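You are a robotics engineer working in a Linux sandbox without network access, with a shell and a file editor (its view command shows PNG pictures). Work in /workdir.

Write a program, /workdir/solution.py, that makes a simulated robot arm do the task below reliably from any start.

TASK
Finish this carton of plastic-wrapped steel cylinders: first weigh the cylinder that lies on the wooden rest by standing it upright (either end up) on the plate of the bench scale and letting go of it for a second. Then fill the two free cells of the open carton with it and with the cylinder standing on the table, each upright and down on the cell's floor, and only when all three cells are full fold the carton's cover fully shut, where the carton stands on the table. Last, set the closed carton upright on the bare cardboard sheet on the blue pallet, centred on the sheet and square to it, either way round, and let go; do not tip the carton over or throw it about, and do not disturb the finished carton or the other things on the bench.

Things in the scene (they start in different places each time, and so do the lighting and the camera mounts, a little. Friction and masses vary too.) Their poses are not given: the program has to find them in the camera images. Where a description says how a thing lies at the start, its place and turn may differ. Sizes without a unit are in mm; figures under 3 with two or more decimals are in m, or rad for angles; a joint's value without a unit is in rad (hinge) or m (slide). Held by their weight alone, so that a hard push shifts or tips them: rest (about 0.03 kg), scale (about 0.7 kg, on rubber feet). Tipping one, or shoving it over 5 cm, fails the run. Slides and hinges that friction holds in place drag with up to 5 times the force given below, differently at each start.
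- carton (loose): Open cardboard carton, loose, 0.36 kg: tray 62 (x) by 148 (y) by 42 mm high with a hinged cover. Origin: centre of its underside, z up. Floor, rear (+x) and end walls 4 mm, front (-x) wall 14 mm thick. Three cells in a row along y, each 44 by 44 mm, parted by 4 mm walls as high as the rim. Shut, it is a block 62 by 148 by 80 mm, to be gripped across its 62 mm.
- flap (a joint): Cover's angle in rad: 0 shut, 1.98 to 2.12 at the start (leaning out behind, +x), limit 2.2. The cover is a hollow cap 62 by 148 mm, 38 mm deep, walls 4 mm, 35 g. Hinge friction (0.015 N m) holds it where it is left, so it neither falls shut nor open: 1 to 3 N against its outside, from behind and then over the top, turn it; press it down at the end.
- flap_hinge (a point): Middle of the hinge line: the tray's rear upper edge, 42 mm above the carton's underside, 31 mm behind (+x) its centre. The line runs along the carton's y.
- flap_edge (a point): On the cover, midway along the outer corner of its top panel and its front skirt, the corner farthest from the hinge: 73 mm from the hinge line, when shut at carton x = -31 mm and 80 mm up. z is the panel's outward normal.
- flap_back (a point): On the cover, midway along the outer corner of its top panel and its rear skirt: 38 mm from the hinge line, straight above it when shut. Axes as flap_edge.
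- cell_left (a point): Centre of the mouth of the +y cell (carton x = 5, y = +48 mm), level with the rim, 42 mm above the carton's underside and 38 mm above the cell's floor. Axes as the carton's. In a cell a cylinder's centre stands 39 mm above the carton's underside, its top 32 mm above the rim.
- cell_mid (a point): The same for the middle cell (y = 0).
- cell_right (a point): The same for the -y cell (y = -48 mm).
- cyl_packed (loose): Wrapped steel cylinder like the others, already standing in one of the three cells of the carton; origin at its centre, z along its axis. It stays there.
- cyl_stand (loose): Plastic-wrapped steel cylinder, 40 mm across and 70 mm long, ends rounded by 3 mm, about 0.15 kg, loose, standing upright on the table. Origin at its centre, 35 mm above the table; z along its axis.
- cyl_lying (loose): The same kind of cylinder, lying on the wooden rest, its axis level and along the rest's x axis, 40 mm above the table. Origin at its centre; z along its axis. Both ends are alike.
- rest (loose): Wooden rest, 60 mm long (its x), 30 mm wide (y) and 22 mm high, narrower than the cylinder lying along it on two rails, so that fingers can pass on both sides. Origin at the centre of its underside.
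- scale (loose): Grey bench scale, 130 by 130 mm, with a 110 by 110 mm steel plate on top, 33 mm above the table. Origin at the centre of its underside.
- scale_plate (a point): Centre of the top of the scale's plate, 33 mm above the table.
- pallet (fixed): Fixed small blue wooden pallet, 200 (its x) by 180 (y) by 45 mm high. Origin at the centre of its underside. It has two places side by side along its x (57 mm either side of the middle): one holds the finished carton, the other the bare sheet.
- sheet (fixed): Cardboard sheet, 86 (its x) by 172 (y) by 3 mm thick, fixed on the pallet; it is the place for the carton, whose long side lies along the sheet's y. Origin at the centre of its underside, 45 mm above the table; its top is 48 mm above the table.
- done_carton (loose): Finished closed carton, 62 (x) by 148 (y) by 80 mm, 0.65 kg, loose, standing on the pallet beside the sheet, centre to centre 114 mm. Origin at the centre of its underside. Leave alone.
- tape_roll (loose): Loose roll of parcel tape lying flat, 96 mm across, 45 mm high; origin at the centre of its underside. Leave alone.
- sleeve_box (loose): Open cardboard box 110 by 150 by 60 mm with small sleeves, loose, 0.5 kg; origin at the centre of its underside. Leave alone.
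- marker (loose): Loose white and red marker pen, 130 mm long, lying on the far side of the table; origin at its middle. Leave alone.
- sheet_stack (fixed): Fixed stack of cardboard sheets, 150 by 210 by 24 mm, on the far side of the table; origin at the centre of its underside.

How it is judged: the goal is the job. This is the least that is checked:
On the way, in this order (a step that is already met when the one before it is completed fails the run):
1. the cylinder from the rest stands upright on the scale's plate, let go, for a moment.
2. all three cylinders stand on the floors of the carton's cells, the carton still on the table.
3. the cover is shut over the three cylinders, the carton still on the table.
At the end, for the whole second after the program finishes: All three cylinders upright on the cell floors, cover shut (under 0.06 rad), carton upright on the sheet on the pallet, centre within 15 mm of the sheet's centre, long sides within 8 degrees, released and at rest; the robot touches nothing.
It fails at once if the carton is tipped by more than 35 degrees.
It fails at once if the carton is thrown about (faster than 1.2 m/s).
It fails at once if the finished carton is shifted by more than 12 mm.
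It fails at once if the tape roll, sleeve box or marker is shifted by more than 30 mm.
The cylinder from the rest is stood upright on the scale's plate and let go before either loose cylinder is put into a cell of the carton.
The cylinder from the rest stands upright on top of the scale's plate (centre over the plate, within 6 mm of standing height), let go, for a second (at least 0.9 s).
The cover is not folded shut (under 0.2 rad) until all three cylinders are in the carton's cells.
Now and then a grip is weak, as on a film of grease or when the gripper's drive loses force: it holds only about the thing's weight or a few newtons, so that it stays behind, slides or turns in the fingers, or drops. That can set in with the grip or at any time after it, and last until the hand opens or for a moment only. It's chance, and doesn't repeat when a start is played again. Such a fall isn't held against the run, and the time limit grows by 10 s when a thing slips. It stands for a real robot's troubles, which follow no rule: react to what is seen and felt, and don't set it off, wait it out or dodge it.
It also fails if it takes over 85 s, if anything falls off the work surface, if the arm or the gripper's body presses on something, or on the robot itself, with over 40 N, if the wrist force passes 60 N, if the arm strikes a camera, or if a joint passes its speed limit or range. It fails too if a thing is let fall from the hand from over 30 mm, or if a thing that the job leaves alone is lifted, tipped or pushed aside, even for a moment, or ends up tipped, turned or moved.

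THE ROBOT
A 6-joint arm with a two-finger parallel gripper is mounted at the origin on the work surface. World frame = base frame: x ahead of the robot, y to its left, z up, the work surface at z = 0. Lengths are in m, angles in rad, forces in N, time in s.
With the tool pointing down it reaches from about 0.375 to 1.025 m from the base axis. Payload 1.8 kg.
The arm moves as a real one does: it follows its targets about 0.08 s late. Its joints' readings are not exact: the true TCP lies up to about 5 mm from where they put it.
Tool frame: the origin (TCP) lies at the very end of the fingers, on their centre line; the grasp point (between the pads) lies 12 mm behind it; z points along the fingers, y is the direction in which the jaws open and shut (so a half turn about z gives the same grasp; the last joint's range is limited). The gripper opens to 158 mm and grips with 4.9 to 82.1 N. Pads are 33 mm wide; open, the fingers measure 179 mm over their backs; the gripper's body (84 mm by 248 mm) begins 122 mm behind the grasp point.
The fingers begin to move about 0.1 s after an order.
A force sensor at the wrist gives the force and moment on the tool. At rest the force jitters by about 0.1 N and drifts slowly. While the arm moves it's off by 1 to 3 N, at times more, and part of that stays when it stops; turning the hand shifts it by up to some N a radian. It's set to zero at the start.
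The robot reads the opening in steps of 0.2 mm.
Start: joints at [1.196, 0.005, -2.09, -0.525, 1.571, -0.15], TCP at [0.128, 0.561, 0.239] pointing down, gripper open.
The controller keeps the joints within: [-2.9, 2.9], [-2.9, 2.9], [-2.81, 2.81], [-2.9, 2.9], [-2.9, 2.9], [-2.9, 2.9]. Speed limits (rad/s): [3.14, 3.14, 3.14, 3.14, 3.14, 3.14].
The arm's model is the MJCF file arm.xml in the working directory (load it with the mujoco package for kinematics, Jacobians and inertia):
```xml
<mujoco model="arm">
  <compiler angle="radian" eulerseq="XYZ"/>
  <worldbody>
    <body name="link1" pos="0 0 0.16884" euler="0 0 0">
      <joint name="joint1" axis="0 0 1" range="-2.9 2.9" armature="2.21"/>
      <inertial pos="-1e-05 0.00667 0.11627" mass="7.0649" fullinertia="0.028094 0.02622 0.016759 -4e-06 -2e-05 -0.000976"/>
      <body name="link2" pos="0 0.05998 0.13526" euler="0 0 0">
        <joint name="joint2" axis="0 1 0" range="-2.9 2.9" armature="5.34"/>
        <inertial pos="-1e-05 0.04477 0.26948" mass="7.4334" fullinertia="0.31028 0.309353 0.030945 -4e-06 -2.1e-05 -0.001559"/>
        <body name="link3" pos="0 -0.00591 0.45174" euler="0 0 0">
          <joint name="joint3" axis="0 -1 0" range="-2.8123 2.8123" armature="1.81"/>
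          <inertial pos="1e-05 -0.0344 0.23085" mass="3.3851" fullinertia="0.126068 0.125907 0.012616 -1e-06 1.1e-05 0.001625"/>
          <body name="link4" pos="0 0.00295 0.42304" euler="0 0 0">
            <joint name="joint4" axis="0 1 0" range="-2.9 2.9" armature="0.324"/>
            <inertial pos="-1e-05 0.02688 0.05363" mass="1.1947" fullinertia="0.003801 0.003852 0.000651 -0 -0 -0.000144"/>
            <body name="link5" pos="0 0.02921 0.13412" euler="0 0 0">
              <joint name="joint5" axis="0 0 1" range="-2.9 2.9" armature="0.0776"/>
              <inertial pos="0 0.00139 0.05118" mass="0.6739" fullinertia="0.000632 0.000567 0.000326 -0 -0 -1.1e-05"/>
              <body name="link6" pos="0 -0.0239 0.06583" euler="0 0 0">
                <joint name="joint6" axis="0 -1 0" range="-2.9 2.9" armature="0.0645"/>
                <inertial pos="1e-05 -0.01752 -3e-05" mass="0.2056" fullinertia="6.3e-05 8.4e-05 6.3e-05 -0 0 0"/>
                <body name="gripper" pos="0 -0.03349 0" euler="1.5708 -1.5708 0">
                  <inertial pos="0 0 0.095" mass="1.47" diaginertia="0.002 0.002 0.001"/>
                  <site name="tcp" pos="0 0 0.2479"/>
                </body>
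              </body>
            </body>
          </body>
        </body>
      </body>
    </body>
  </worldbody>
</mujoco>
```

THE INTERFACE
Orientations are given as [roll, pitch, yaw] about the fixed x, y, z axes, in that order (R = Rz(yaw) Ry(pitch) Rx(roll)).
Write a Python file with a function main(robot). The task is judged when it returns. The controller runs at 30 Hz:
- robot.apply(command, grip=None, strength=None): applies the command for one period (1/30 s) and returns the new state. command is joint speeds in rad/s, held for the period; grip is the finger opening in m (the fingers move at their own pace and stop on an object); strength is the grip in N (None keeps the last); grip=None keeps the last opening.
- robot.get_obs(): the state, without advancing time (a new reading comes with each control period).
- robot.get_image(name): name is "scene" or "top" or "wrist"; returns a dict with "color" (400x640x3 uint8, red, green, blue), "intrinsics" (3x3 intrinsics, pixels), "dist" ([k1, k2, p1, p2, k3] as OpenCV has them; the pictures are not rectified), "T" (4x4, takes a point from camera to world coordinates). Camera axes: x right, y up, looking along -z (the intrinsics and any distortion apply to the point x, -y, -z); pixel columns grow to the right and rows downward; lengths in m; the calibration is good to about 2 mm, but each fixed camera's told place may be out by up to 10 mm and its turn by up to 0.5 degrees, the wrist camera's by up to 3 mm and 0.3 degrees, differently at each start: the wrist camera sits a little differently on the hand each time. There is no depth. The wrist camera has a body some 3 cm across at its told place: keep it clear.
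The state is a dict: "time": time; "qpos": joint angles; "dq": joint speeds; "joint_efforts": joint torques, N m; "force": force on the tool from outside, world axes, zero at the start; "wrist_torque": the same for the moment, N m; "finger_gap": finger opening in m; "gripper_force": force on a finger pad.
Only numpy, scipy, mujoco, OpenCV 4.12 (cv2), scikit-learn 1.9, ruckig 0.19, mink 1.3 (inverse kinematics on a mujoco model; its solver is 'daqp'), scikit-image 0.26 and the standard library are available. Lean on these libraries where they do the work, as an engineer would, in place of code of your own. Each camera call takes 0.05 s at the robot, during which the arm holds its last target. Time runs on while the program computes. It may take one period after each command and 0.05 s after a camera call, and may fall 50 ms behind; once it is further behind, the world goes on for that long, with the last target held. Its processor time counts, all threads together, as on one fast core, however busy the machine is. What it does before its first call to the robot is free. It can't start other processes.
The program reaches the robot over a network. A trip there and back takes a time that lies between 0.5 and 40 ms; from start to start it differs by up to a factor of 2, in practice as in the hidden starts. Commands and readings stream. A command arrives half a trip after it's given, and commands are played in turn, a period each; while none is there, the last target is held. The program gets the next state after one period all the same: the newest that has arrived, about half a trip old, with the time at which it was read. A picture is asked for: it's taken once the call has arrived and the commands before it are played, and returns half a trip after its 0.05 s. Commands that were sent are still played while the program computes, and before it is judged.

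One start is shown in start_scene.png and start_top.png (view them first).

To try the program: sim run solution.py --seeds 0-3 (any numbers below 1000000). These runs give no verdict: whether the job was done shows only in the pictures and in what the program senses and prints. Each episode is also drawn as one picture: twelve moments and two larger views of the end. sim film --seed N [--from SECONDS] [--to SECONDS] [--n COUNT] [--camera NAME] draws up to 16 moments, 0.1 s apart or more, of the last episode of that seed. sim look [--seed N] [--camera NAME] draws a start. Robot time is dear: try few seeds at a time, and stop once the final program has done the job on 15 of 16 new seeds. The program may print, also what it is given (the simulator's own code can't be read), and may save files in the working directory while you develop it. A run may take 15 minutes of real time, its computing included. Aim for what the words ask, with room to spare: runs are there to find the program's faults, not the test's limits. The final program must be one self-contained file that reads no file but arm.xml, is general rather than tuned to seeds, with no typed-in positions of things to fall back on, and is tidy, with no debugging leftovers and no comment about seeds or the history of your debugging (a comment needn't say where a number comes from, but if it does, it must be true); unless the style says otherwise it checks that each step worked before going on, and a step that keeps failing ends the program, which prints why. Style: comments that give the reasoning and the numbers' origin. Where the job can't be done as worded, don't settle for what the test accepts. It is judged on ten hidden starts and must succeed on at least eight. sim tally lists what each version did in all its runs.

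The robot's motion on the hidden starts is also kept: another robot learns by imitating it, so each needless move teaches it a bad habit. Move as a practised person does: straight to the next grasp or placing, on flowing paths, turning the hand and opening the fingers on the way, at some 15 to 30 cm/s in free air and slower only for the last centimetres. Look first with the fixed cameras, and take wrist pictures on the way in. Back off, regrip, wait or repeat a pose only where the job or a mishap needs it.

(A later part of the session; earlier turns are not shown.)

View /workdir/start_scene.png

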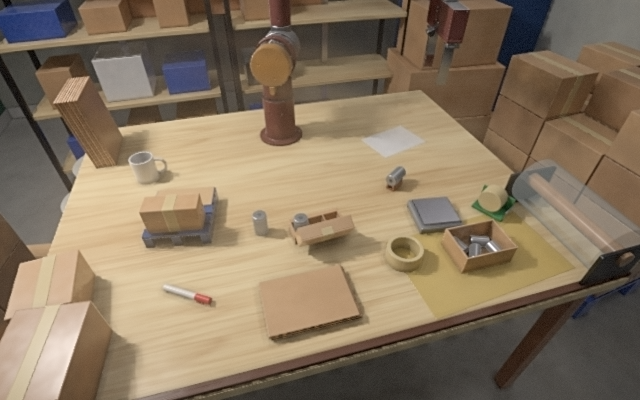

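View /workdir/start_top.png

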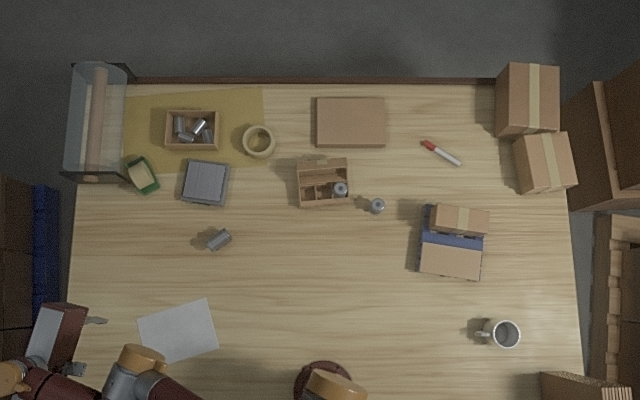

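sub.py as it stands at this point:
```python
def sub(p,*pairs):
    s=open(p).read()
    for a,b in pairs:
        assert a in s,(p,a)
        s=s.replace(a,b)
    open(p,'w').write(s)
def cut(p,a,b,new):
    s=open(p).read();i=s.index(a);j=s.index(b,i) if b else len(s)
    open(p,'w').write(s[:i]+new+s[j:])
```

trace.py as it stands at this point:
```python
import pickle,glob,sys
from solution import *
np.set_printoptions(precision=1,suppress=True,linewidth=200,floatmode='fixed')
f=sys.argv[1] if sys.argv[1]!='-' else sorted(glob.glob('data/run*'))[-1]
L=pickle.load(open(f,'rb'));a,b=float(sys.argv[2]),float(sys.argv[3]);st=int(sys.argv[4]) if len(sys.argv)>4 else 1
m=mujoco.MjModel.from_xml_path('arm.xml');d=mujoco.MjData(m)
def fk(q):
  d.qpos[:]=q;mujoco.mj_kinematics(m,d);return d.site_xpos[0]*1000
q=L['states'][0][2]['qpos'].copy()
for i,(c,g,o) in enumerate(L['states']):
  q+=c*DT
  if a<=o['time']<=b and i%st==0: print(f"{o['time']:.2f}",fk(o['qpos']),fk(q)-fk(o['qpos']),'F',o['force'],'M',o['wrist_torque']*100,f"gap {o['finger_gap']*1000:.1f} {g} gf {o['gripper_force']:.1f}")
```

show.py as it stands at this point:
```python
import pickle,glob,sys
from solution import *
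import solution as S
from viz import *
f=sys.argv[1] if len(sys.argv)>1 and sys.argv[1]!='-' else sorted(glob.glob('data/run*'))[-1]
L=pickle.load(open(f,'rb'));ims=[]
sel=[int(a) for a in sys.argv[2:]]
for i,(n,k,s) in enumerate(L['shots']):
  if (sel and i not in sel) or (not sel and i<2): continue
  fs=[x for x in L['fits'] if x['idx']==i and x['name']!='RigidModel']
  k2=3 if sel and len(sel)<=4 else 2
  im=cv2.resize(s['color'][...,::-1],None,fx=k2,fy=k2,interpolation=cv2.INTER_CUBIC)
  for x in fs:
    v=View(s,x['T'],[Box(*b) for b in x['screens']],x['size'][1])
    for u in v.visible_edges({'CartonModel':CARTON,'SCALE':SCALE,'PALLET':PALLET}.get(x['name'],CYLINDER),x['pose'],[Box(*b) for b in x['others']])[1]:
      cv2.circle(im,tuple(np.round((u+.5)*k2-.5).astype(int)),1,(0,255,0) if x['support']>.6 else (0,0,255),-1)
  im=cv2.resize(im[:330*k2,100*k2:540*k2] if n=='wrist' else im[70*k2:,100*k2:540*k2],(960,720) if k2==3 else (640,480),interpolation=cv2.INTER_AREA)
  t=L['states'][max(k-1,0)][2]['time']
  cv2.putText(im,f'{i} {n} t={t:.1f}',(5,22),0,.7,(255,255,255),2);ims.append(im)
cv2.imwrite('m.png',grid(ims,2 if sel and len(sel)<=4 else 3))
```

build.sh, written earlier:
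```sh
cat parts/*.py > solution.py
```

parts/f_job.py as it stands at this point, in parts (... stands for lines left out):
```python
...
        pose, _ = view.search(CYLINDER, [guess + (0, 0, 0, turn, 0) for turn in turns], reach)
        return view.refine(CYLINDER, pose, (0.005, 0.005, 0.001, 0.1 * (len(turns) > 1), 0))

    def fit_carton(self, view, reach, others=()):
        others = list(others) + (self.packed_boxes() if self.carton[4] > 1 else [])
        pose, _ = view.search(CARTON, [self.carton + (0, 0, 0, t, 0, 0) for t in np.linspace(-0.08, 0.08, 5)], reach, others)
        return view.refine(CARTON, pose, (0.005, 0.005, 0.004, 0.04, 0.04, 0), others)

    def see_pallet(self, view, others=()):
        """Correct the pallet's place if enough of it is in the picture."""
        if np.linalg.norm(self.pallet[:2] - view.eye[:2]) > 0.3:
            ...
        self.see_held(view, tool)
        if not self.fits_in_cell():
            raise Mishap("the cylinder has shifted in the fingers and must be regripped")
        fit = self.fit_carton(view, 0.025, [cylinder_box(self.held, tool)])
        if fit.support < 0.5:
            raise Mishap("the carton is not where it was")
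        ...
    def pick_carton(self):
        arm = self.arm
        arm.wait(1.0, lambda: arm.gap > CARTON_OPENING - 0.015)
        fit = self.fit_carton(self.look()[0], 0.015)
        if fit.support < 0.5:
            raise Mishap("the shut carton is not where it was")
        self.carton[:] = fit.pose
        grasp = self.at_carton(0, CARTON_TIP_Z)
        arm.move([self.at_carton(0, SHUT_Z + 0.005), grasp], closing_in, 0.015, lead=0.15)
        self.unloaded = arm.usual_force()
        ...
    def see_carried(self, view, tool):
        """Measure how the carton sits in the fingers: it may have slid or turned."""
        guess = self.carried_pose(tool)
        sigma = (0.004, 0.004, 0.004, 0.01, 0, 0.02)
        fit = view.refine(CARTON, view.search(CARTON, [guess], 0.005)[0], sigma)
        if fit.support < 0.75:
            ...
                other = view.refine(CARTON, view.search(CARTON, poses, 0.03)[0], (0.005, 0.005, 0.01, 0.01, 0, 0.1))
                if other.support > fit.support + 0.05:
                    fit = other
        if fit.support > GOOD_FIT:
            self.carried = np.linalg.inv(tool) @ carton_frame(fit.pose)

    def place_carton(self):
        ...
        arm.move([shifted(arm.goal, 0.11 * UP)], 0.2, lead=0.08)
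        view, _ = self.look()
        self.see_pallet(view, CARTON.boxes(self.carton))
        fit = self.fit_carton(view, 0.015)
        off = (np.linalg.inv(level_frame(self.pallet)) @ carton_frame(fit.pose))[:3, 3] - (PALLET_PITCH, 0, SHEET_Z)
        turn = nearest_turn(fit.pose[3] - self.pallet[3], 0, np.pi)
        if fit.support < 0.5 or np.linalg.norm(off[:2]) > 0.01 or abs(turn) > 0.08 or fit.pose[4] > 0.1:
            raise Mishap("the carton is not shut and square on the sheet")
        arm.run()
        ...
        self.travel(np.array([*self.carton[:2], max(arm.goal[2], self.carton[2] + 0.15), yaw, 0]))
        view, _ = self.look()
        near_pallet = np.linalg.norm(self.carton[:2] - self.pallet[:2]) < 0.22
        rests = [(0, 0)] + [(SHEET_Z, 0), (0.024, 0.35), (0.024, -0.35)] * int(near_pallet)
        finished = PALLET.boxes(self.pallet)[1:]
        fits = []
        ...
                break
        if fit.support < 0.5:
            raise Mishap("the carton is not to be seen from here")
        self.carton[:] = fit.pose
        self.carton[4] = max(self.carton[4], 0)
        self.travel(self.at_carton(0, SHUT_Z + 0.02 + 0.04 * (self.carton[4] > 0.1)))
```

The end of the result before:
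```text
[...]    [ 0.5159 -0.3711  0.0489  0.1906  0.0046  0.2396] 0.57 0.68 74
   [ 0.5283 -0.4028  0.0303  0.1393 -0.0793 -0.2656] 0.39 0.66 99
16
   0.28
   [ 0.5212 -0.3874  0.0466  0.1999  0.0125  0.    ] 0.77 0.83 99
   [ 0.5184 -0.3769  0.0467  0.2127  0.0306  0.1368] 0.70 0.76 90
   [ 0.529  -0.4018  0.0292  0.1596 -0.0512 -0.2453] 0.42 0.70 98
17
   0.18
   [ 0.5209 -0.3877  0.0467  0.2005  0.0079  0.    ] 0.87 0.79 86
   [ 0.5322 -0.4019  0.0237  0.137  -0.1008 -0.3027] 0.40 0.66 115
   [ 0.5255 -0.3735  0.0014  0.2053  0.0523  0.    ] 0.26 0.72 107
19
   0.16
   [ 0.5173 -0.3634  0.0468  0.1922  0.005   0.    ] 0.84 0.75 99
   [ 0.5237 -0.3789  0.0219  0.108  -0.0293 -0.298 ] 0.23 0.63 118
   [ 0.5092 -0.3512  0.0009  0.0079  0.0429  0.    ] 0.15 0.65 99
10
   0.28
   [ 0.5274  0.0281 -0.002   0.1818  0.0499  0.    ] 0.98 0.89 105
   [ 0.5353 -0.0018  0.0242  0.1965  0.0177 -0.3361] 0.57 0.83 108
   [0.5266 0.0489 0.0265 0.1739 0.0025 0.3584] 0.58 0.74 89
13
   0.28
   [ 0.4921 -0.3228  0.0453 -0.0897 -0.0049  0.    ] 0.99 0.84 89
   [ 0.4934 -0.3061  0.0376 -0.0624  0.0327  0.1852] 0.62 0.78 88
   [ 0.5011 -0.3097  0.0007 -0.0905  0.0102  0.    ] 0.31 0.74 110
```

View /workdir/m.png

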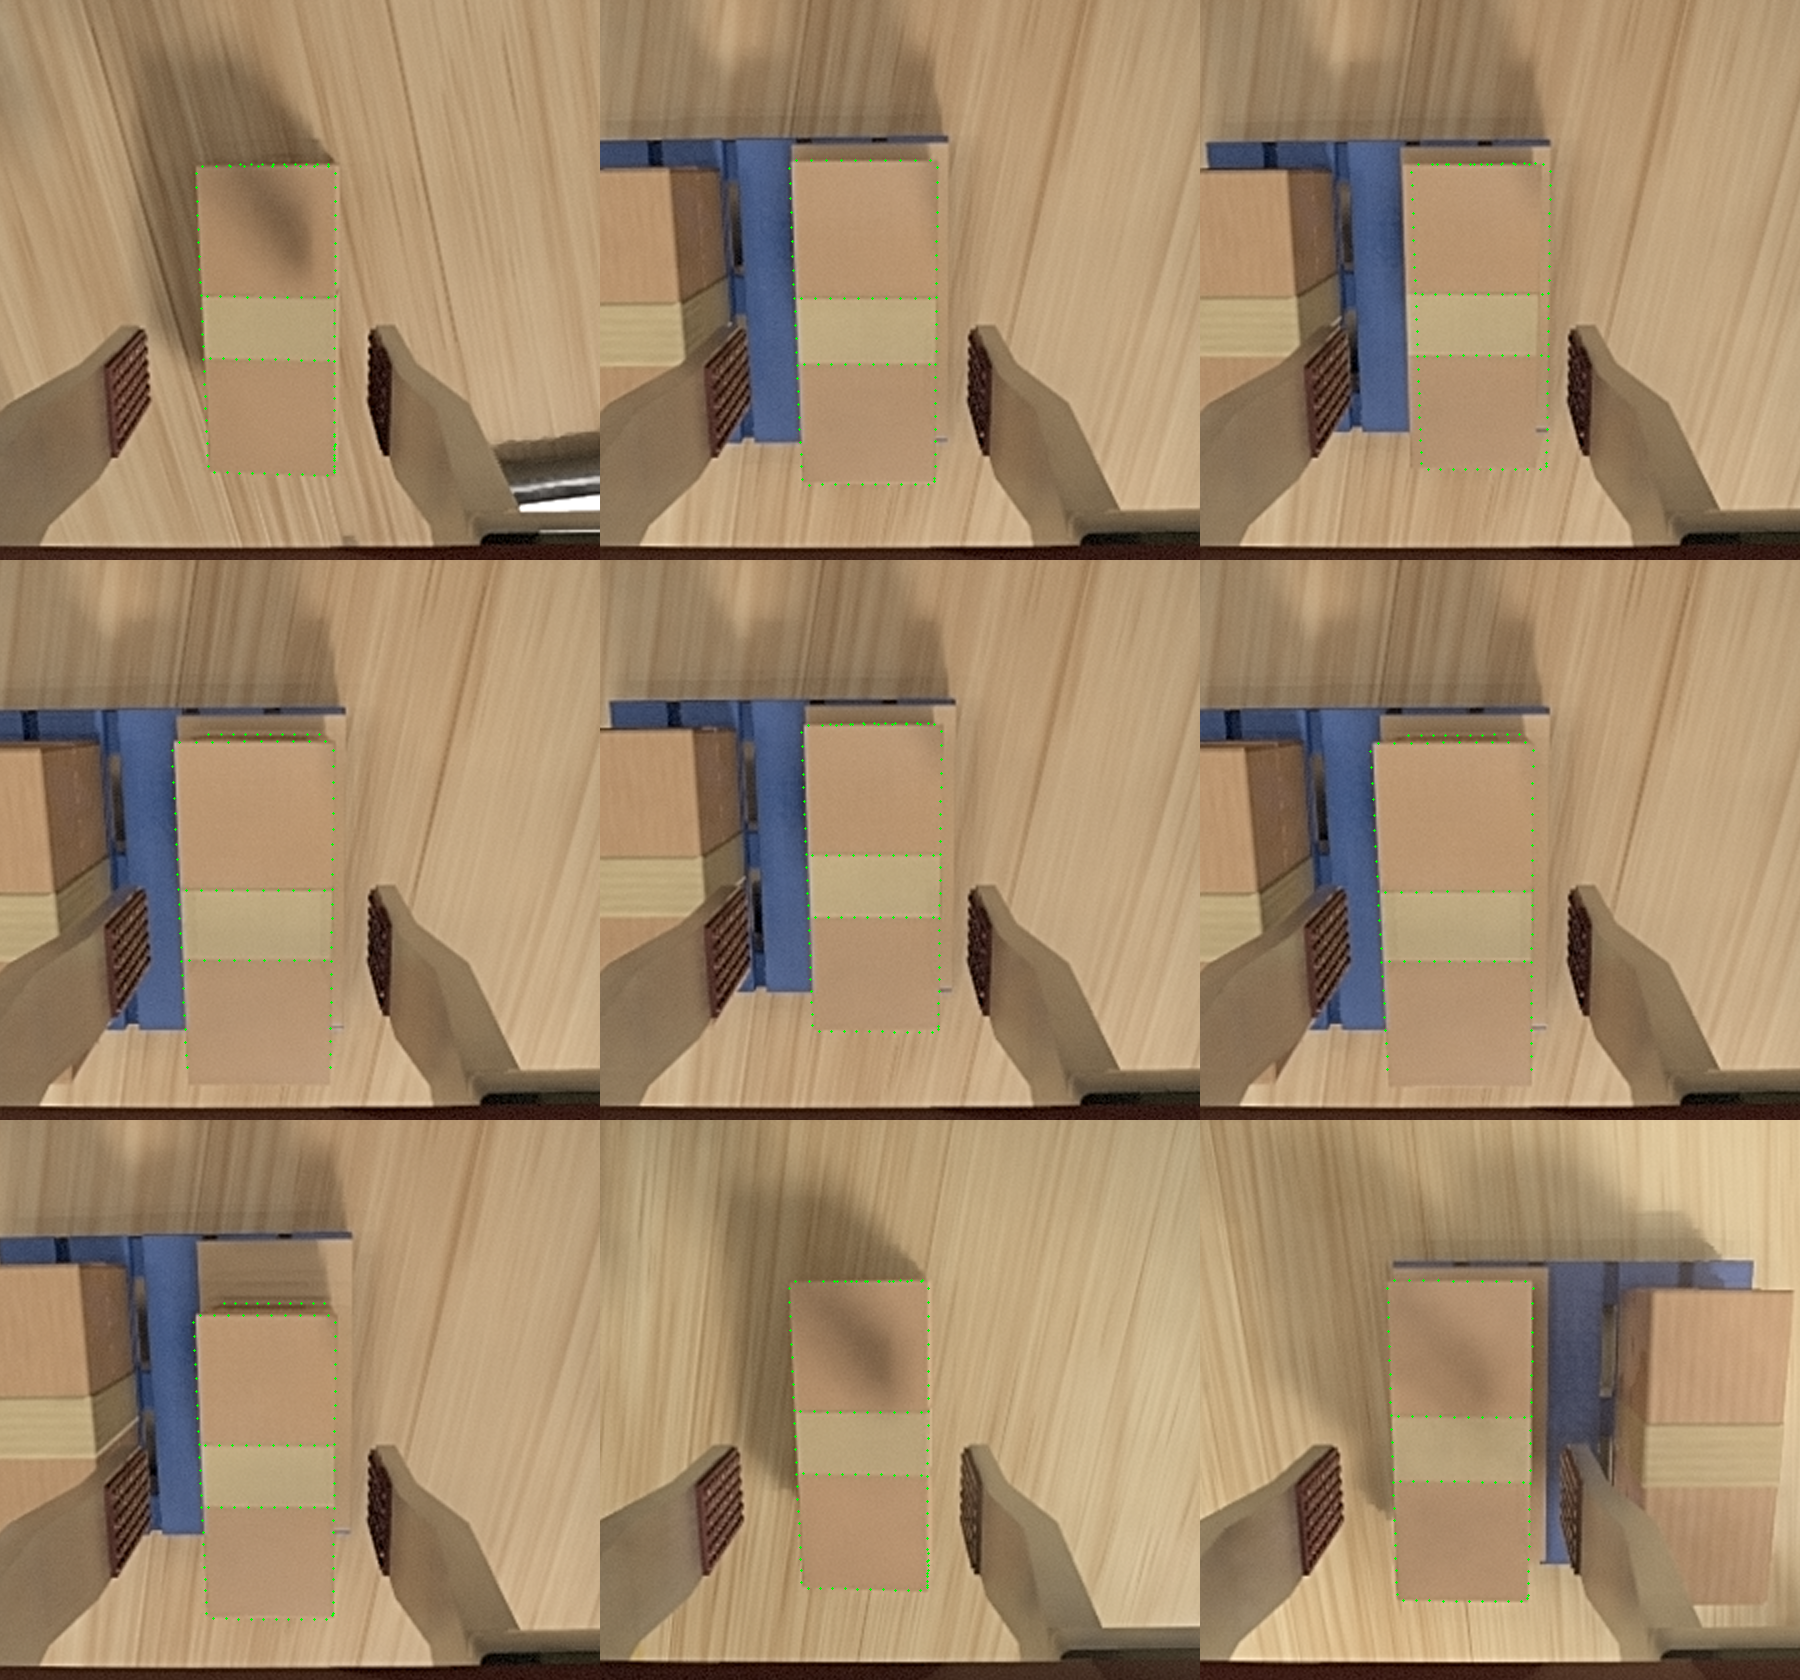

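```bash
cd /workdir; python - <<'E'
from sub import *
p='parts/f_job.py'
cut(p,"    def fit_carton(","    def see_pallet(",'''    def fit_open_carton(self, view, others):
        others = others + self.packed_boxes()
        poses = [self.carton + (0, 0, 0, turn, 0, 0) for turn in np.linspace(-0.08, 0.08, 5)]
        pose, _ = view.search(CARTON, poses, 0.025, others)
        return view.refine(CARTON, pose, (0.005, 0.005, 0.003, 0.04, 0.04, 0), others)

    def fit_shut_carton(self, view, poses, reach, sigma=(0.005, 0.005, 0.002, 0.04, 0.04, 0)):
        finished = PALLET.boxes(self.pallet)[1:]  # it looks the same
        pose, match = view.search_shut_carton(poses, reach, finished)
        pose, _ = view.search(CARTON, [pose + (0, 0, 0, turn, 0, 0) for turn in (-0.03, 0, 0.03)], 0.005, finished)
        fit = view.refine(CARTON, pose, sigma, finished)
        return fit._replace(support=(fit.support + match) / 2)

''')
sub(p,("self.fit_carton(view, 0.025, [cyl","self.fit_open_carton(view, [cyl"),
("""        fit = self.fit_carton(self.look()[0], 0.015)
        if fit.support < 0.5:
            raise Mishap("the shut carton is not where it was")
""","""        fit = self.fit_shut_carton(self.look()[0], [self.carton + (0, 0, 0, t, 0, 0) for t in (-0.06, 0, 0.06)], 0.02)
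        if fit.support < GOOD_FIT or fit.pose[4] > 0.1:
            raise Mishap("the carton is not lying shut where it was")
"""),
("fit = self.fit_carton(view, 0.015)","fit = self.fit_shut_carton(view, [self.carton], 0.02)"),
("if fit.support < 0.5 or np.linalg.norm(off","if fit.support < GOOD_FIT or np.linalg.norm(off"))
cut(p,"        sigma = (0.004, 0.004, 0.004, 0.01, 0, 0.02)","        if fit.support > GOOD_FIT:\n            self.carried",'''        fit = self.fit_shut_carton(view, [guess], 0.01, (0.003, 0.003, 0.002, 0.01, 0, 0.01))
        if fit.support < 0.72:
            for drop in (0.008, 0.02, 0.035):
                for tilt in (-0.25, 0, 0.25):
                    other = self.fit_shut_carton(view, [guess + (0, 0, -drop, 0, 0, tilt)], 0.03, (0.005, 0.005, 0.01, 0.01, 0, 0.1))
                    if other.support > fit.support + 0.03:
                        fit = other
''')
cut(p,"        rests = [(0, 0)]","        self.carton[:] = fit.pose\n        self.carton[4] = max",'''        # It stands on the table, or on the pallet, or leans with one end on the pallet's edge.
        rests = [(0, 0)] + [(SHEET_Z, 0), (0.024, 0.35), (0.024, -0.35)] * int(near_pallet)

        def poses(z, tilt, cover):
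            return [(*self.carton[:2], self.pallet[2] + z, self.carton[3] + turn, cover, tilt)
                    for turn in np.linspace(-0.6, 0.6, 13)]
        fits = [self.fit_shut_carton(view, poses(z, tilt, 0), 0.08, (0.005, 0.005, 0.002 + 0.02 * abs(tilt), 0.05, 0.1, 0.3 * abs(tilt)))
                for z, tilt in rests]
        fit = max(fits, key=lambda f: f.support - 0.2 * abs(f.pose[5]))
        if fit.support < 0.7:  # sliding fingers may have dragged the cover open
            for cover in (0.25, 0.5, 0.8, 1.1, 1.4, 1.7, 2.05):
                pose, _ = view.search(CARTON, poses(0, 0, cover)[3:-3], 0.04)
                other = view.refine(CARTON, pose, (0.005, 0.005, 0.002, 0.05, 0.15, 0), radii=(4, 3, 2, 1.5))
                fit = max(fit, other, key=lambda f: f.support)
        if fit.support < GOOD_FIT:
            raise Mishap("the carton is not to be seen from here")
''')
s=open('dev_tail.py').read()
s+='''
_fs = Job.fit_shut_carton
def _fsc(s, *a, **k):
    f = _fs(s, *a, **k); print(f'     shut {f.support:.2f}'); return f
Job.fit_shut_carton = _fsc
'''
open('dev_tail.py','w').write(s)
E
sh build.sh; sim run dev.py --seeds 2-5
```

```text
seed 2: ran (29.42 s, 0.11 s of it while the program computed)
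  peaks (forces smoothed over 0.04 s; joint_speed as a share of its limit): {'wrist_N': 23.11, 'joint_speed': 0.41}
  printed:
      fit2 Cylind [0.5278 0.2241 0.04   1.6432 1.5708] sup 0.92 n 64 d [ 0.3032  1.3954 -0.0245]
      fit3 Cylind [-0.0001  0.     -0.0103  0.      0.776 ] sup 0.66 n 64 d [-0.5967  0.0304  2.1367]
      fit3 Cylind [-0.0043  0.0033 -0.0273  0.      0.972 ] sup 0.81 n 52 d [-0.8059 -0.6483  2.6888]
      fit3 Cylind [-0.0002  0.0001 -0.009   0.      0.6755] sup 0.89 n 64 d [-3.1149 -0.6051  9.0459]
      fit3 Cylind [-0.0017 -0.0009 -0.0068  0.      0.8035] sup 0.89 n 64 d [ 0.6254  0.6325 -0.7843]
      fit3 Cylind [-0.0097 -0.0018  0.0081  0.      0.8005] sup 0.89 n 64 d [-0.8264 -0.1442  2.1474]
      fit3 Cylind [-0.0129 -0.0028  0.0135  0.      0.8415] sup 0.84 n 64 d [ 0.7014 -0.9492 -4.4523]
      fit3 Cylind [-0.0074 -0.0016  0.0233  0.      1.0455] sup 0.64 n 64 d [ 0.5273  0.1605 -6.6839]
      lower t=7.67 0.4
      fit4 Cylind [0.3761 0.2074 0.0681 0.     0.    ] sup 0.95 n 84 d [-0.0634  0.2063 -0.1634]
      fit5 Cylind [ 0.0011  0.0001  0.013   0.     -0.0039] sup 0.83 n 84 d [0.1531 0.1229 0.3616]
      fit5 Carton [ 0.4693  0.0272 -0.0026 -0.1267  2.075   0.    ] sup 0.92 n 227 d [-0.4178 -0.8498 -2.5632]
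      lower t=12.70 2.0
      fit6 Cylind [ 0.0009  0.0002  0.0129  0.     -0.0094] sup 0.77 n 84 d [-0.229   0.1632 -0.114 ]
      fit7 Cylind [ 0.4323 -0.0951  0.0324  0.      0.    ] sup 0.92 n 84 d [ 0.3841  0.6019 -0.0367]
      fit7 PALLET [ 0.6022 -0.3586 -0.0026  3.2161] sup 0.68 n 37 d [-0.9066  0.4739  0.    ]
      fit8 Cylind [-0.0005  0.0003  0.012   0.      0.0038] sup 0.88 n 84 d [-0.0406  0.2778  0.8873]
      fit8 Carton [ 0.4698  0.0289 -0.0034 -0.1341  2.0764  0.    ] sup 0.89 n 185 d [ 0.275   0.6972 -0.8586]
      lower t=18.32 -0.2
      fit9 Cylind [-0.0003  0.0001  0.0121  0.      0.0066] sup 0.70 n 84 d [0.2396 0.0642 0.0998]
      lower t=21.71 0.5
      fit10 Carton [ 0.4688  0.0282 -0.0031 -0.1233  0.0149  0.    ] sup 0.95 n 99 d [-0.8706  0.1739  0.3714]
         shut 0.83
      fit11 Carton [ 0.5437 -0.3644  0.0757  0.0692  0.      0.0134] sup 0.94 n 72 d [ 0.1788 -0.1589  1.737 ]
         shut 0.83
      fit11 PALLET [ 0.6035 -0.3604 -0.0034  3.2235] sup 0.65 n 107 d [-0.3233 -1.151   0.    ]
      lower t=26.93 2.3
      fit12 PALLET [ 0.6039 -0.3599 -0.0034  3.221 ] sup 0.72 n 122 d [0.3966 0.4643 0.    ]
      fit12 Carton [ 0.549  -0.3659  0.0473  0.0825 -0.0092  0.    ] sup 0.93 n 99 d [0.17   0.2222 0.7908]
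         shut 0.87
    done: the carton is 2.4 mm and 0.2 degrees off the sheet's middle
    LOG data/run_1799217948.84.pkl
seed 3: ran (29.79 s, 0.07 s of it while the program computed)
  peaks (forces smoothed over 0.04 s; joint_speed as a share of its limit): {'wrist_N': 21.15, 'joint_speed': 0.39}
  printed:
      fit2 Cylind [ 0.5764  0.2211  0.0398 -1.249   1.5708] sup 0.95 n 64 d [-0.0169 -0.1689 -0.2417]
      fit3 Cylind [-0.0011  0.0006 -0.0101  0.      0.7787] sup 0.77 n 64 d [-0.1516  0.6594  1.5599]
      lower t=7.58 0.2
      fit4 Cylind [0.4021 0.325  0.0678 0.     0.    ] sup 0.85 n 84 d [ 0.2873 -0.006  -0.34  ]
      fit5 Cylind [ 0.0012  0.0001  0.0124  0.     -0.0022] sup 0.85 n 84 d [0.1482 0.0751 0.3793]
      fit5 Carton [ 0.5734 -0.0406 -0.0031  0.0191  1.9928  0.    ] sup 0.94 n 224 d [ 0.506   0.3346 -3.0925]
      lower t=13.15 2.4
      fit6 Cylind [0.0013 0.0003 0.0131 0.     0.0096] sup 0.71 n 84 d [0.0694 0.3018 0.7543]
      fit7 Cylind [ 0.4526 -0.1826  0.0317  0.      0.    ] sup 0.89 n 84 d [-0.2844 -0.075  -0.1964]
      fit7 PALLET [ 0.4163 -0.3785 -0.0031  0.1207] sup 0.59 n 80 d [0.6    1.5265 0.    ]
      fit8 Cylind [-0.0012  0.0001  0.012   0.     -0.0072] sup 0.82 n 84 d [-0.2107  0.076   0.1235]
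      fit8 Carton [ 0.5735 -0.0398 -0.0037  0.0125  1.9933  0.    ] sup 0.90 n 185 d [ 0.1271  0.8128 -0.6429]
      lower t=19.02 -0.1
      fit9 Cylind [-0.0019 -0.      0.0114  0.     -0.0281] sup 0.82 n 84 d [-0.6556 -0.0284 -0.6579]
      lower t=22.30 0.6
      fit10 Carton [ 0.5719 -0.0403 -0.0029  0.0236  0.0129  0.    ] sup 0.86 n 99 d [-0.5787 -0.5664  0.8758]
         shut 0.78
      fit11 Carton [ 0.4698 -0.3691  0.0743  0.1019  0.     -0.0003] sup 0.93 n 72 d [-0.0519 -0.3139  0.6963]
         shut 0.83
      fit11 PALLET [ 0.4169 -0.3802 -0.0037  0.0986] sup 0.53 n 94 d [-0.2455  0.4523  0.    ]
      lower t=27.31 1.3
      fit12 PALLET [ 0.4162 -0.3804 -0.0037  0.1013] sup 0.57 n 127 d [-0.5892  0.4283  0.    ]
      fit12 Carton [ 0.4688 -0.3723  0.0457  0.1087 -0.0045  0.    ] sup 0.80 n 99 d [-0.5397  0.3356  0.1671]
         shut 0.80
    done: the carton is 1.7 mm and 0.1 degrees off the sheet's middle
    LOG data/run_1799217942.87.pkl
seed 4: ran (29.46 s, 0.07 s of it while the program computed)
  peaks (forces smoothed over 0.04 s; joint_speed as a share of its limit): {'wrist_N': 21.85, 'joint_speed': 0.41}
  printed:
      fit2 Cylind [0.4156 0.3324 0.0398 2.1267 1.5708] sup 0.92 n 64 d [-0.0566 -0.0104 -0.1528]
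      fit3 Cylind [ 0.0011 -0.0001 -0.0103  0.      0.7738] sup 0.80 n 64 d [-0.1465 -0.129   1.7669]
      lower t=7.10 -1.3
      fit4 Cylind [0.5961 0.3052 0.0666 0.     0.    ] sup 0.99 n 84 d [0.1333 0.2751 0.0207]
      fit5 Cylind [ 0.0023  0.      0.0132  0.     -0.006 ] sup 0.86 n 84 d [-0.071   0.0183 -0.097 ]
      fit5 Carton [ 0.5028  0.0346 -0.0035 -0.0192  2.0708  0.    ] sup 0.82 n 226 d [-0.0359 -0.2665 -3.4999]
      lower t=12.38 2.4
      fit6 Cylind [0.0027 0.0001 0.013  0.     0.0052] sup 0.85 n 84 d [ 0.3902  0.0892 -0.2468]
      fit7 Cylind [ 0.398  -0.15    0.0314  0.      0.    ] sup 0.98 n 84 d [ 0.0153 -0.0674 -0.0773]
      fit7 PALLET [ 0.4385 -0.3057 -0.0035  0.1939] sup 0.79 n 82 d [ 0.4854 -0.3781  0.    ]
      fit8 Cylind [-0.0007  0.0002  0.0105  0.     -0.0148] sup 0.81 n 84 d [-0.1027  0.1572 -0.378 ]
      fit8 Carton [ 0.5022  0.0347 -0.0032 -0.0164  2.0656  0.    ] sup 0.81 n 199 d [-0.537  0.11   0.305]
      lower t=18.53 -0.4
      fit9 Cylind [-0.0008 -0.0001  0.0091  0.     -0.0307] sup 0.90 n 84 d [-0.1452 -0.1445 -1.3868]
      lower t=21.97 0.2
      fit10 Carton [ 0.5011  0.0348 -0.0025 -0.0212  0.0095  0.    ] sup 0.94 n 99 d [-0.1339  0.0686  0.692 ]
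         shut 0.92
      fit11 Carton [ 0.4949 -0.2933  0.0749  0.189   0.      0.0041] sup 0.94 n 72 d [0.2585 0.2808 0.4752]
         shut 0.80
      fit11 PALLET [ 0.4388 -0.3061 -0.0032  0.1952] sup 0.61 n 109 d [0.1014 0.3425 0.    ]
      lower t=26.95 0.9
      fit12 PALLET [ 0.4384 -0.3058 -0.0032  0.1949] sup 0.68 n 117 d [-0.4305  0.291   0.    ]
      fit12 Carton [ 0.4957 -0.2965  0.0459  0.1912 -0.0031  0.    ] sup 0.97 n 99 d [-0.7844 -0.3072  0.4189]
         shut 0.86
    done: the carton is 2.2 mm and 0.2 degrees off the sheet's middle
    LOG data/run_1799217938.90.pkl
seed 5: ran (32.73 s, 0.05 s of it while the program computed)
  peaks (forces smoothed over 0.04 s; joint_speed as a share of its limit): {'wrist_N': 16.03, 'joint_speed': 0.4}
  printed:
      fit2 Cylind [0.5258 0.4089 0.0398 2.101  1.5708] sup 0.97 n 64 d [-0.4547 -0.2283 -0.2088]
      fit3 Cylind [ 0.      0.0003 -0.0096  0.      0.7714] sup 0.80 n 64 d [-0.8777  0.3017  2.8593]
      lower t=7.32 -1.0
      fit4 Cylind [0.3549 0.3145 0.0667 0.     0.    ] sup 0.95 n 84 d [-0.1892  0.3732 -0.201 ]
      fit5 Cylind [ 0.0026  0.0003  0.0132  0.     -0.0026] sup 0.80 n 84 d [-0.541   0.2429 -0.0079]
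      fit5 Carton [ 0.5436  0.0177 -0.0024 -0.0407  1.9993  0.    ] sup 0.80 n 223 d [ 0.0268  0.084  -2.4276]
      lower t=12.88 0.8
      fit6 Cylind [ 0.0026  0.0002  0.0131  0.     -0.0092] sup 0.75 n 84 d [-0.0878  0.1758 -0.1012]
      fit7 Cylind [ 0.4659 -0.1372  0.0324  0.      0.    ] sup 0.92 n 84 d [-0.485   0.294  -0.1475]
      fit7 PALLET [ 0.4338 -0.3237 -0.0024  3.2974] sup 0.58 n 65 d [0.4676 0.4359 0.    ]
    15.9 s: the cylinder slipped out of the fingers
      fit8 Cylind [ 0.4598 -0.1347  0.0323  0.      0.    ] sup 0.96 n 84 d [ 0.6034 -0.8131 -0.1286]
      fit9 Cylind [ 0.4598 -0.1345  0.0321  0.      0.    ] sup 0.94 n 84 d [ 0.0687  0.2106 -0.1594]
      fit9 PALLET [ 0.4339 -0.3235 -0.0024  3.2998] sup 0.62 n 72 d [0.6873 0.5441 0.    ]
      fit10 Cylind [-0.001   0.0003  0.0117  0.     -0.0075] sup 0.79 n 84 d [0.5182 0.3405 0.187 ]
      fit10 Carton [ 0.5436  0.0184 -0.0026 -0.05    1.9993  0.    ] sup 0.84 n 189 d [ 0.0787  0.6957 -0.1561]
      lower t=21.22 -0.8
      fit11 Cylind [-0.0017 -0.0001  0.0108  0.     -0.038 ] sup 0.82 n 84 d [-0.6641 -0.062  -0.9037]
      lower t=24.51 -0.5
      fit12 Carton [ 0.5414  0.0185 -0.0026 -0.0412  0.0087  0.    ] sup 0.90 n 89 d [-0.3117  0.0176 -0.0054]
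         shut 0.85
      fit13 Carton [ 0.3766 -0.3296  0.0747  0.1579  0.      0.008 ] sup 0.91 n 74 d [ 0.5016 -0.0943  0.5423]
         shut 0.79
      fit13 PALLET [ 0.4309 -0.3228 -0.0026  3.3028] sup 0.57 n 108 d [ 0.3064 -0.4196  0.    ]
      lower t=30.23 0.5
      fit14 PALLET [ 0.4318 -0.3225 -0.0026  3.2998] sup 0.66 n 119 d [0.1509 0.2406 0.    ]
      fit14 Carton [ 0.3784 -0.3342  0.0464  0.1605  0.0125  0.    ] sup 0.91 n 90 d [-0.637  -0.0772  0.527 ]
         shut 0.89
    done: the carton is 3.9 mm and 0.1 degrees off the sheet's middle
    LOG data/run_1799217974.17.pkl
seed 2 drawn, picture: /workdir/pics/film_29_2.png
seed 3 drawn, picture: /workdir/pics/film_29_3.png
seed 4 drawn, picture: /workdir/pics/film_29_4.png
seed 5 drawn, picture: /workdir/pics/film_29_5.png
4 run
```

View /workdir/pics/film_29_5.png

```bash
cd /workdir; f(){ python trace.py $@ | sed 's/\] \[.*\] F/] F/'; echo; }; f data/run_1799217974.17.pkl 15.0 16.4;  python - <<'E'
import pickle,numpy as np
for f in ('48.84','42.87','38.90','74.17'):
  L=pickle.load(open(f'data/run_17992179{f}.pkl','rb'))
  F=np.array([o['force'] for _,_,o in L['states']]);t=np.array([o['time'] for _,_,o in L['states']]);n=np.linalg.norm(F,axis=1)
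  print([(round(float(t[i]),1),round(float(n[i]))) for i in range(5,len(n)-5) if n[i]>12 and n[i]==n[i-5:i+6].max()])
E
python show.py data/run_1799217948.84.pkl 3 11
```

View /workdir/m.png

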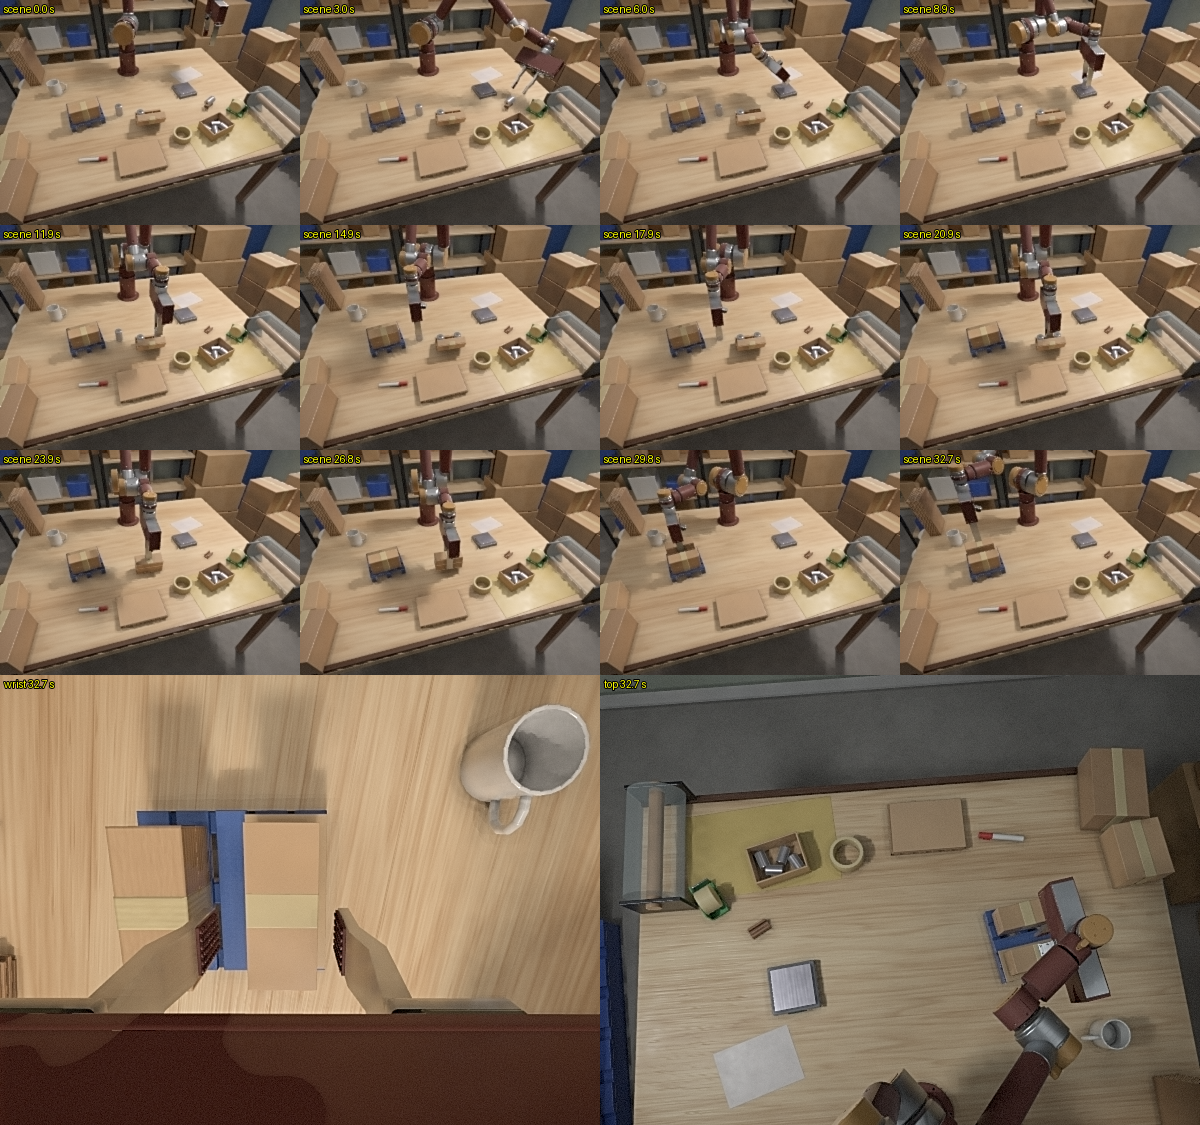

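```text
15.00 [ 465.5 -136.8   61.0] F [ 2.3 -0.7 -0.8] M [-14.0  -3.7  -7.8] gap 66.1 0.066 gf 0.0
15.03 [ 465.0 -136.5   56.6] F [ 1.0  0.1 -1.0] M [-12.6  -5.2  -8.4] gap 66.1 0.066 gf 0.0
15.07 [ 464.7 -136.4   52.8] F [ 0.7 -0.7 -1.2] M [-13.2  -3.8  -7.0] gap 66.1 0.066 gf 0.0
15.10 [ 464.6 -136.3   49.7] F [ 0.9 -0.5 -1.3] M [-14.4  -1.8  -7.9] gap 66.1 0.066 gf 0.0
15.13 [ 464.7 -136.4   47.3] F [ 0.9 -1.4 -0.6] M [-14.3  -4.1  -7.9] gap 66.1 0.066 gf 0.0
15.17 [ 464.8 -136.4   45.5] F [ 0.6 -1.6 -0.9] M [-13.9  -5.3  -6.7] gap 66.1 0.066 gf 0.0
15.20 [ 465.0 -136.6   44.3] F [-0.1 -1.5 -0.9] M [-11.1  -5.0  -6.7] gap 66.1 0.0 gf 0.0
15.23 [ 465.3 -136.9   43.6] F [ 0.3 -1.8 -0.6] M [-13.0  -2.7  -6.8] gap 66.1 0.0 gf 0.0
15.27 [ 465.6 -137.2   43.3] F [ 0.5 -1.6 -0.7] M [-12.3  -4.2  -6.8] gap 66.1 0.0 gf 0.0
15.30 [ 465.8 -137.5   43.3] F [ 0.6 -2.2 -0.7] M [-14.1  -5.3  -7.5] gap 63.9 0.0 gf 0.0
15.33 [ 466.0 -137.7   43.6] F [ 1.0 -1.6 -0.8] M [-13.6  -6.1  -8.0] gap 57.6 0.0 gf 0.0
15.37 [ 466.3 -137.8   43.8] F [ 1.3 -1.8  0.0] M [-12.7  -6.1  -8.1] gap 49.6 0.0 gf 0.0
15.40 [ 466.4 -137.9   43.9] F [ 0.8 -0.5  2.1] M [ 7.3 38.6 -8.4] gap 40.6 0.0 gf 1.4
15.43 [ 466.3 -137.9   43.8] F [ 1.2 -1.6  0.8] M [-13.4 -13.1  -6.8] gap 39.3 0.0 gf 25.0
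15.47 [ 466.3 -137.9   43.8] F [ 1.1 -1.6 -0.0] M [-16.8 -18.0  -7.2] gap 39.3 0.0 gf 25.0
15.50 [ 466.3 -137.9   43.8] F [ 1.2 -2.0  0.7] M [-19.2 -19.4  -8.1] gap 39.3 0.0 gf 25.0
15.53 [ 466.3 -137.9   43.8] F [ 1.1 -1.7  0.5] M [-17.1 -21.7  -7.9] gap 39.3 0.0 gf 25.0
15.57 [ 466.3 -137.9   43.8] F [ 1.5 -1.8  0.9] M [-18.9 -24.3  -8.3] gap 39.3 0.0 gf 25.0
15.60 [ 466.3 -137.8   43.8] F [ 1.5 -1.5  0.5] M [-19.3 -23.3  -7.1] gap 39.3 0.0 gf 25.0
15.63 [ 466.1 -137.8   43.7] F [ 0.9 -1.8  0.5] M [-14.3  -6.4  -7.2] gap 39.7 0.0 gf 12.7
15.67 [ 465.9 -137.7   43.7] F [ 1.9 -2.3 -1.0] M [-15.7 -19.2  -7.8] gap 39.7 0.0 gf 9.7
15.70 [ 465.2 -137.5   44.1] F [ 1.7 -2.3 -2.8] M [-17.6 -13.1  -7.4] gap 39.7 0.0 gf 9.0
15.73 [ 464.1 -137.1   45.1] F [ 1.0 -2.2 -2.7] M [-18.6  -6.9  -3.2] gap 39.5 0.0 gf 8.7
15.77 [ 463.0 -136.3   47.0] F [ 1.3 -1.9 -3.0] M [-13.4 -14.3  -7.3] gap 39.5 0.0 gf 8.8
15.80 [ 461.7 -135.6   49.7] F [ 1.8 -2.5 -3.2] M [-13.1 -13.9  -7.6] gap 39.5 0.0 gf 8.8
15.83 [ 460.3 -135.1   53.5] F [ 1.6 -3.0 -2.6] M [-13.3  -1.1  -6.3] gap 39.3 0.0 gf 8.8
15.87 [ 459.6 -134.6   58.5] F [ 0.8 -3.5 -3.1] M [-11.2   3.1  -6.8] gap 39.3 0.0 gf 8.8
15.90 [ 459.7 -134.7   65.0] F [-3.5 -2.2  1.2] M [ 2.2 58.5 -6.8] gap 36.6 0.0 gf 11.0
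15.93 [ 461.2 -134.6   73.0] F [-2.0 -3.0 -1.4] M [-30.4   8.7  -7.4] gap 19.6 0.0 gf 0.0
15.97 [ 463.7 -133.5   81.8] F [-1.4 -3.5 -0.5] M [-29.8  -1.7  -8.5] gap 9.7 0.066 gf 0.0
16.00 [ 466.6 -131.6   90.8] F [ 0.8 -3.0  0.8] M [-17.2  -3.1  -9.6] gap 4.8 0.066 gf 0.0
16.03 [ 469.7 -129.5   99.2] F [ 0.9 -0.6  2.0] M [-4.9 -8.4 -7.8] gap 2.4 0.066 gf 0.0
16.07 [ 472.5 -128.0  106.2] F [ 1.5 -1.1  3.0] M [ -0.9 -13.8  -7.5] gap 4.2 0.066 gf 0.0
16.10 [ 474.4 -127.1  111.2] F [ 2.2 -1.4  4.4] M [ -7.3 -13.1  -7.0] gap 10.2 0.066 gf 0.0
16.13 [ 475.3 -126.3  114.0] F [ 1.9 -1.8  3.3] M [-10.1  -9.2  -8.3] gap 18.3 0.066 gf 0.0
16.17 [ 475.4 -125.5  114.7] F [ 1.6 -1.9  2.2] M [-11.4 -12.2  -8.6] gap 27.5 0.066 gf 0.0
16.20 [ 474.5 -124.8  113.8] F [ 1.5 -1.7  0.2] M [-11.8 -11.9  -8.0] gap 37.0 0.066 gf 0.0
16.23 [ 473.1 -124.1  112.4] F [ 0.7 -1.3 -1.9] M [-13.8  -2.5  -9.3] gap 46.7 0.066 gf 0.0
16.27 [ 472.1 -123.4  111.7] F [ 0.0 -2.2 -1.6] M [-16.4  11.6  -9.1] gap 55.8 0.066 gf 0.0
16.36 [ 474.0 -122.9  113.0] F [ 1.1 -1.9  0.5] M [-15.5  -7.7  -8.3] gap 64.6 0.066 gf 0.0
16.39 [ 474.5 -123.1  113.4] F [ 1.2 -2.2  0.2] M [-18.2  -4.3  -7.5] gap 65.3 0.066 gf 0.0

[(21.7, 29)]
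[(13.1, 14), (21.6, 12), (22.3, 22), (24.4, 12)]
[(12.4, 14), (22.0, 23)]
[(24.5, 19), (29.0, 12)]
```

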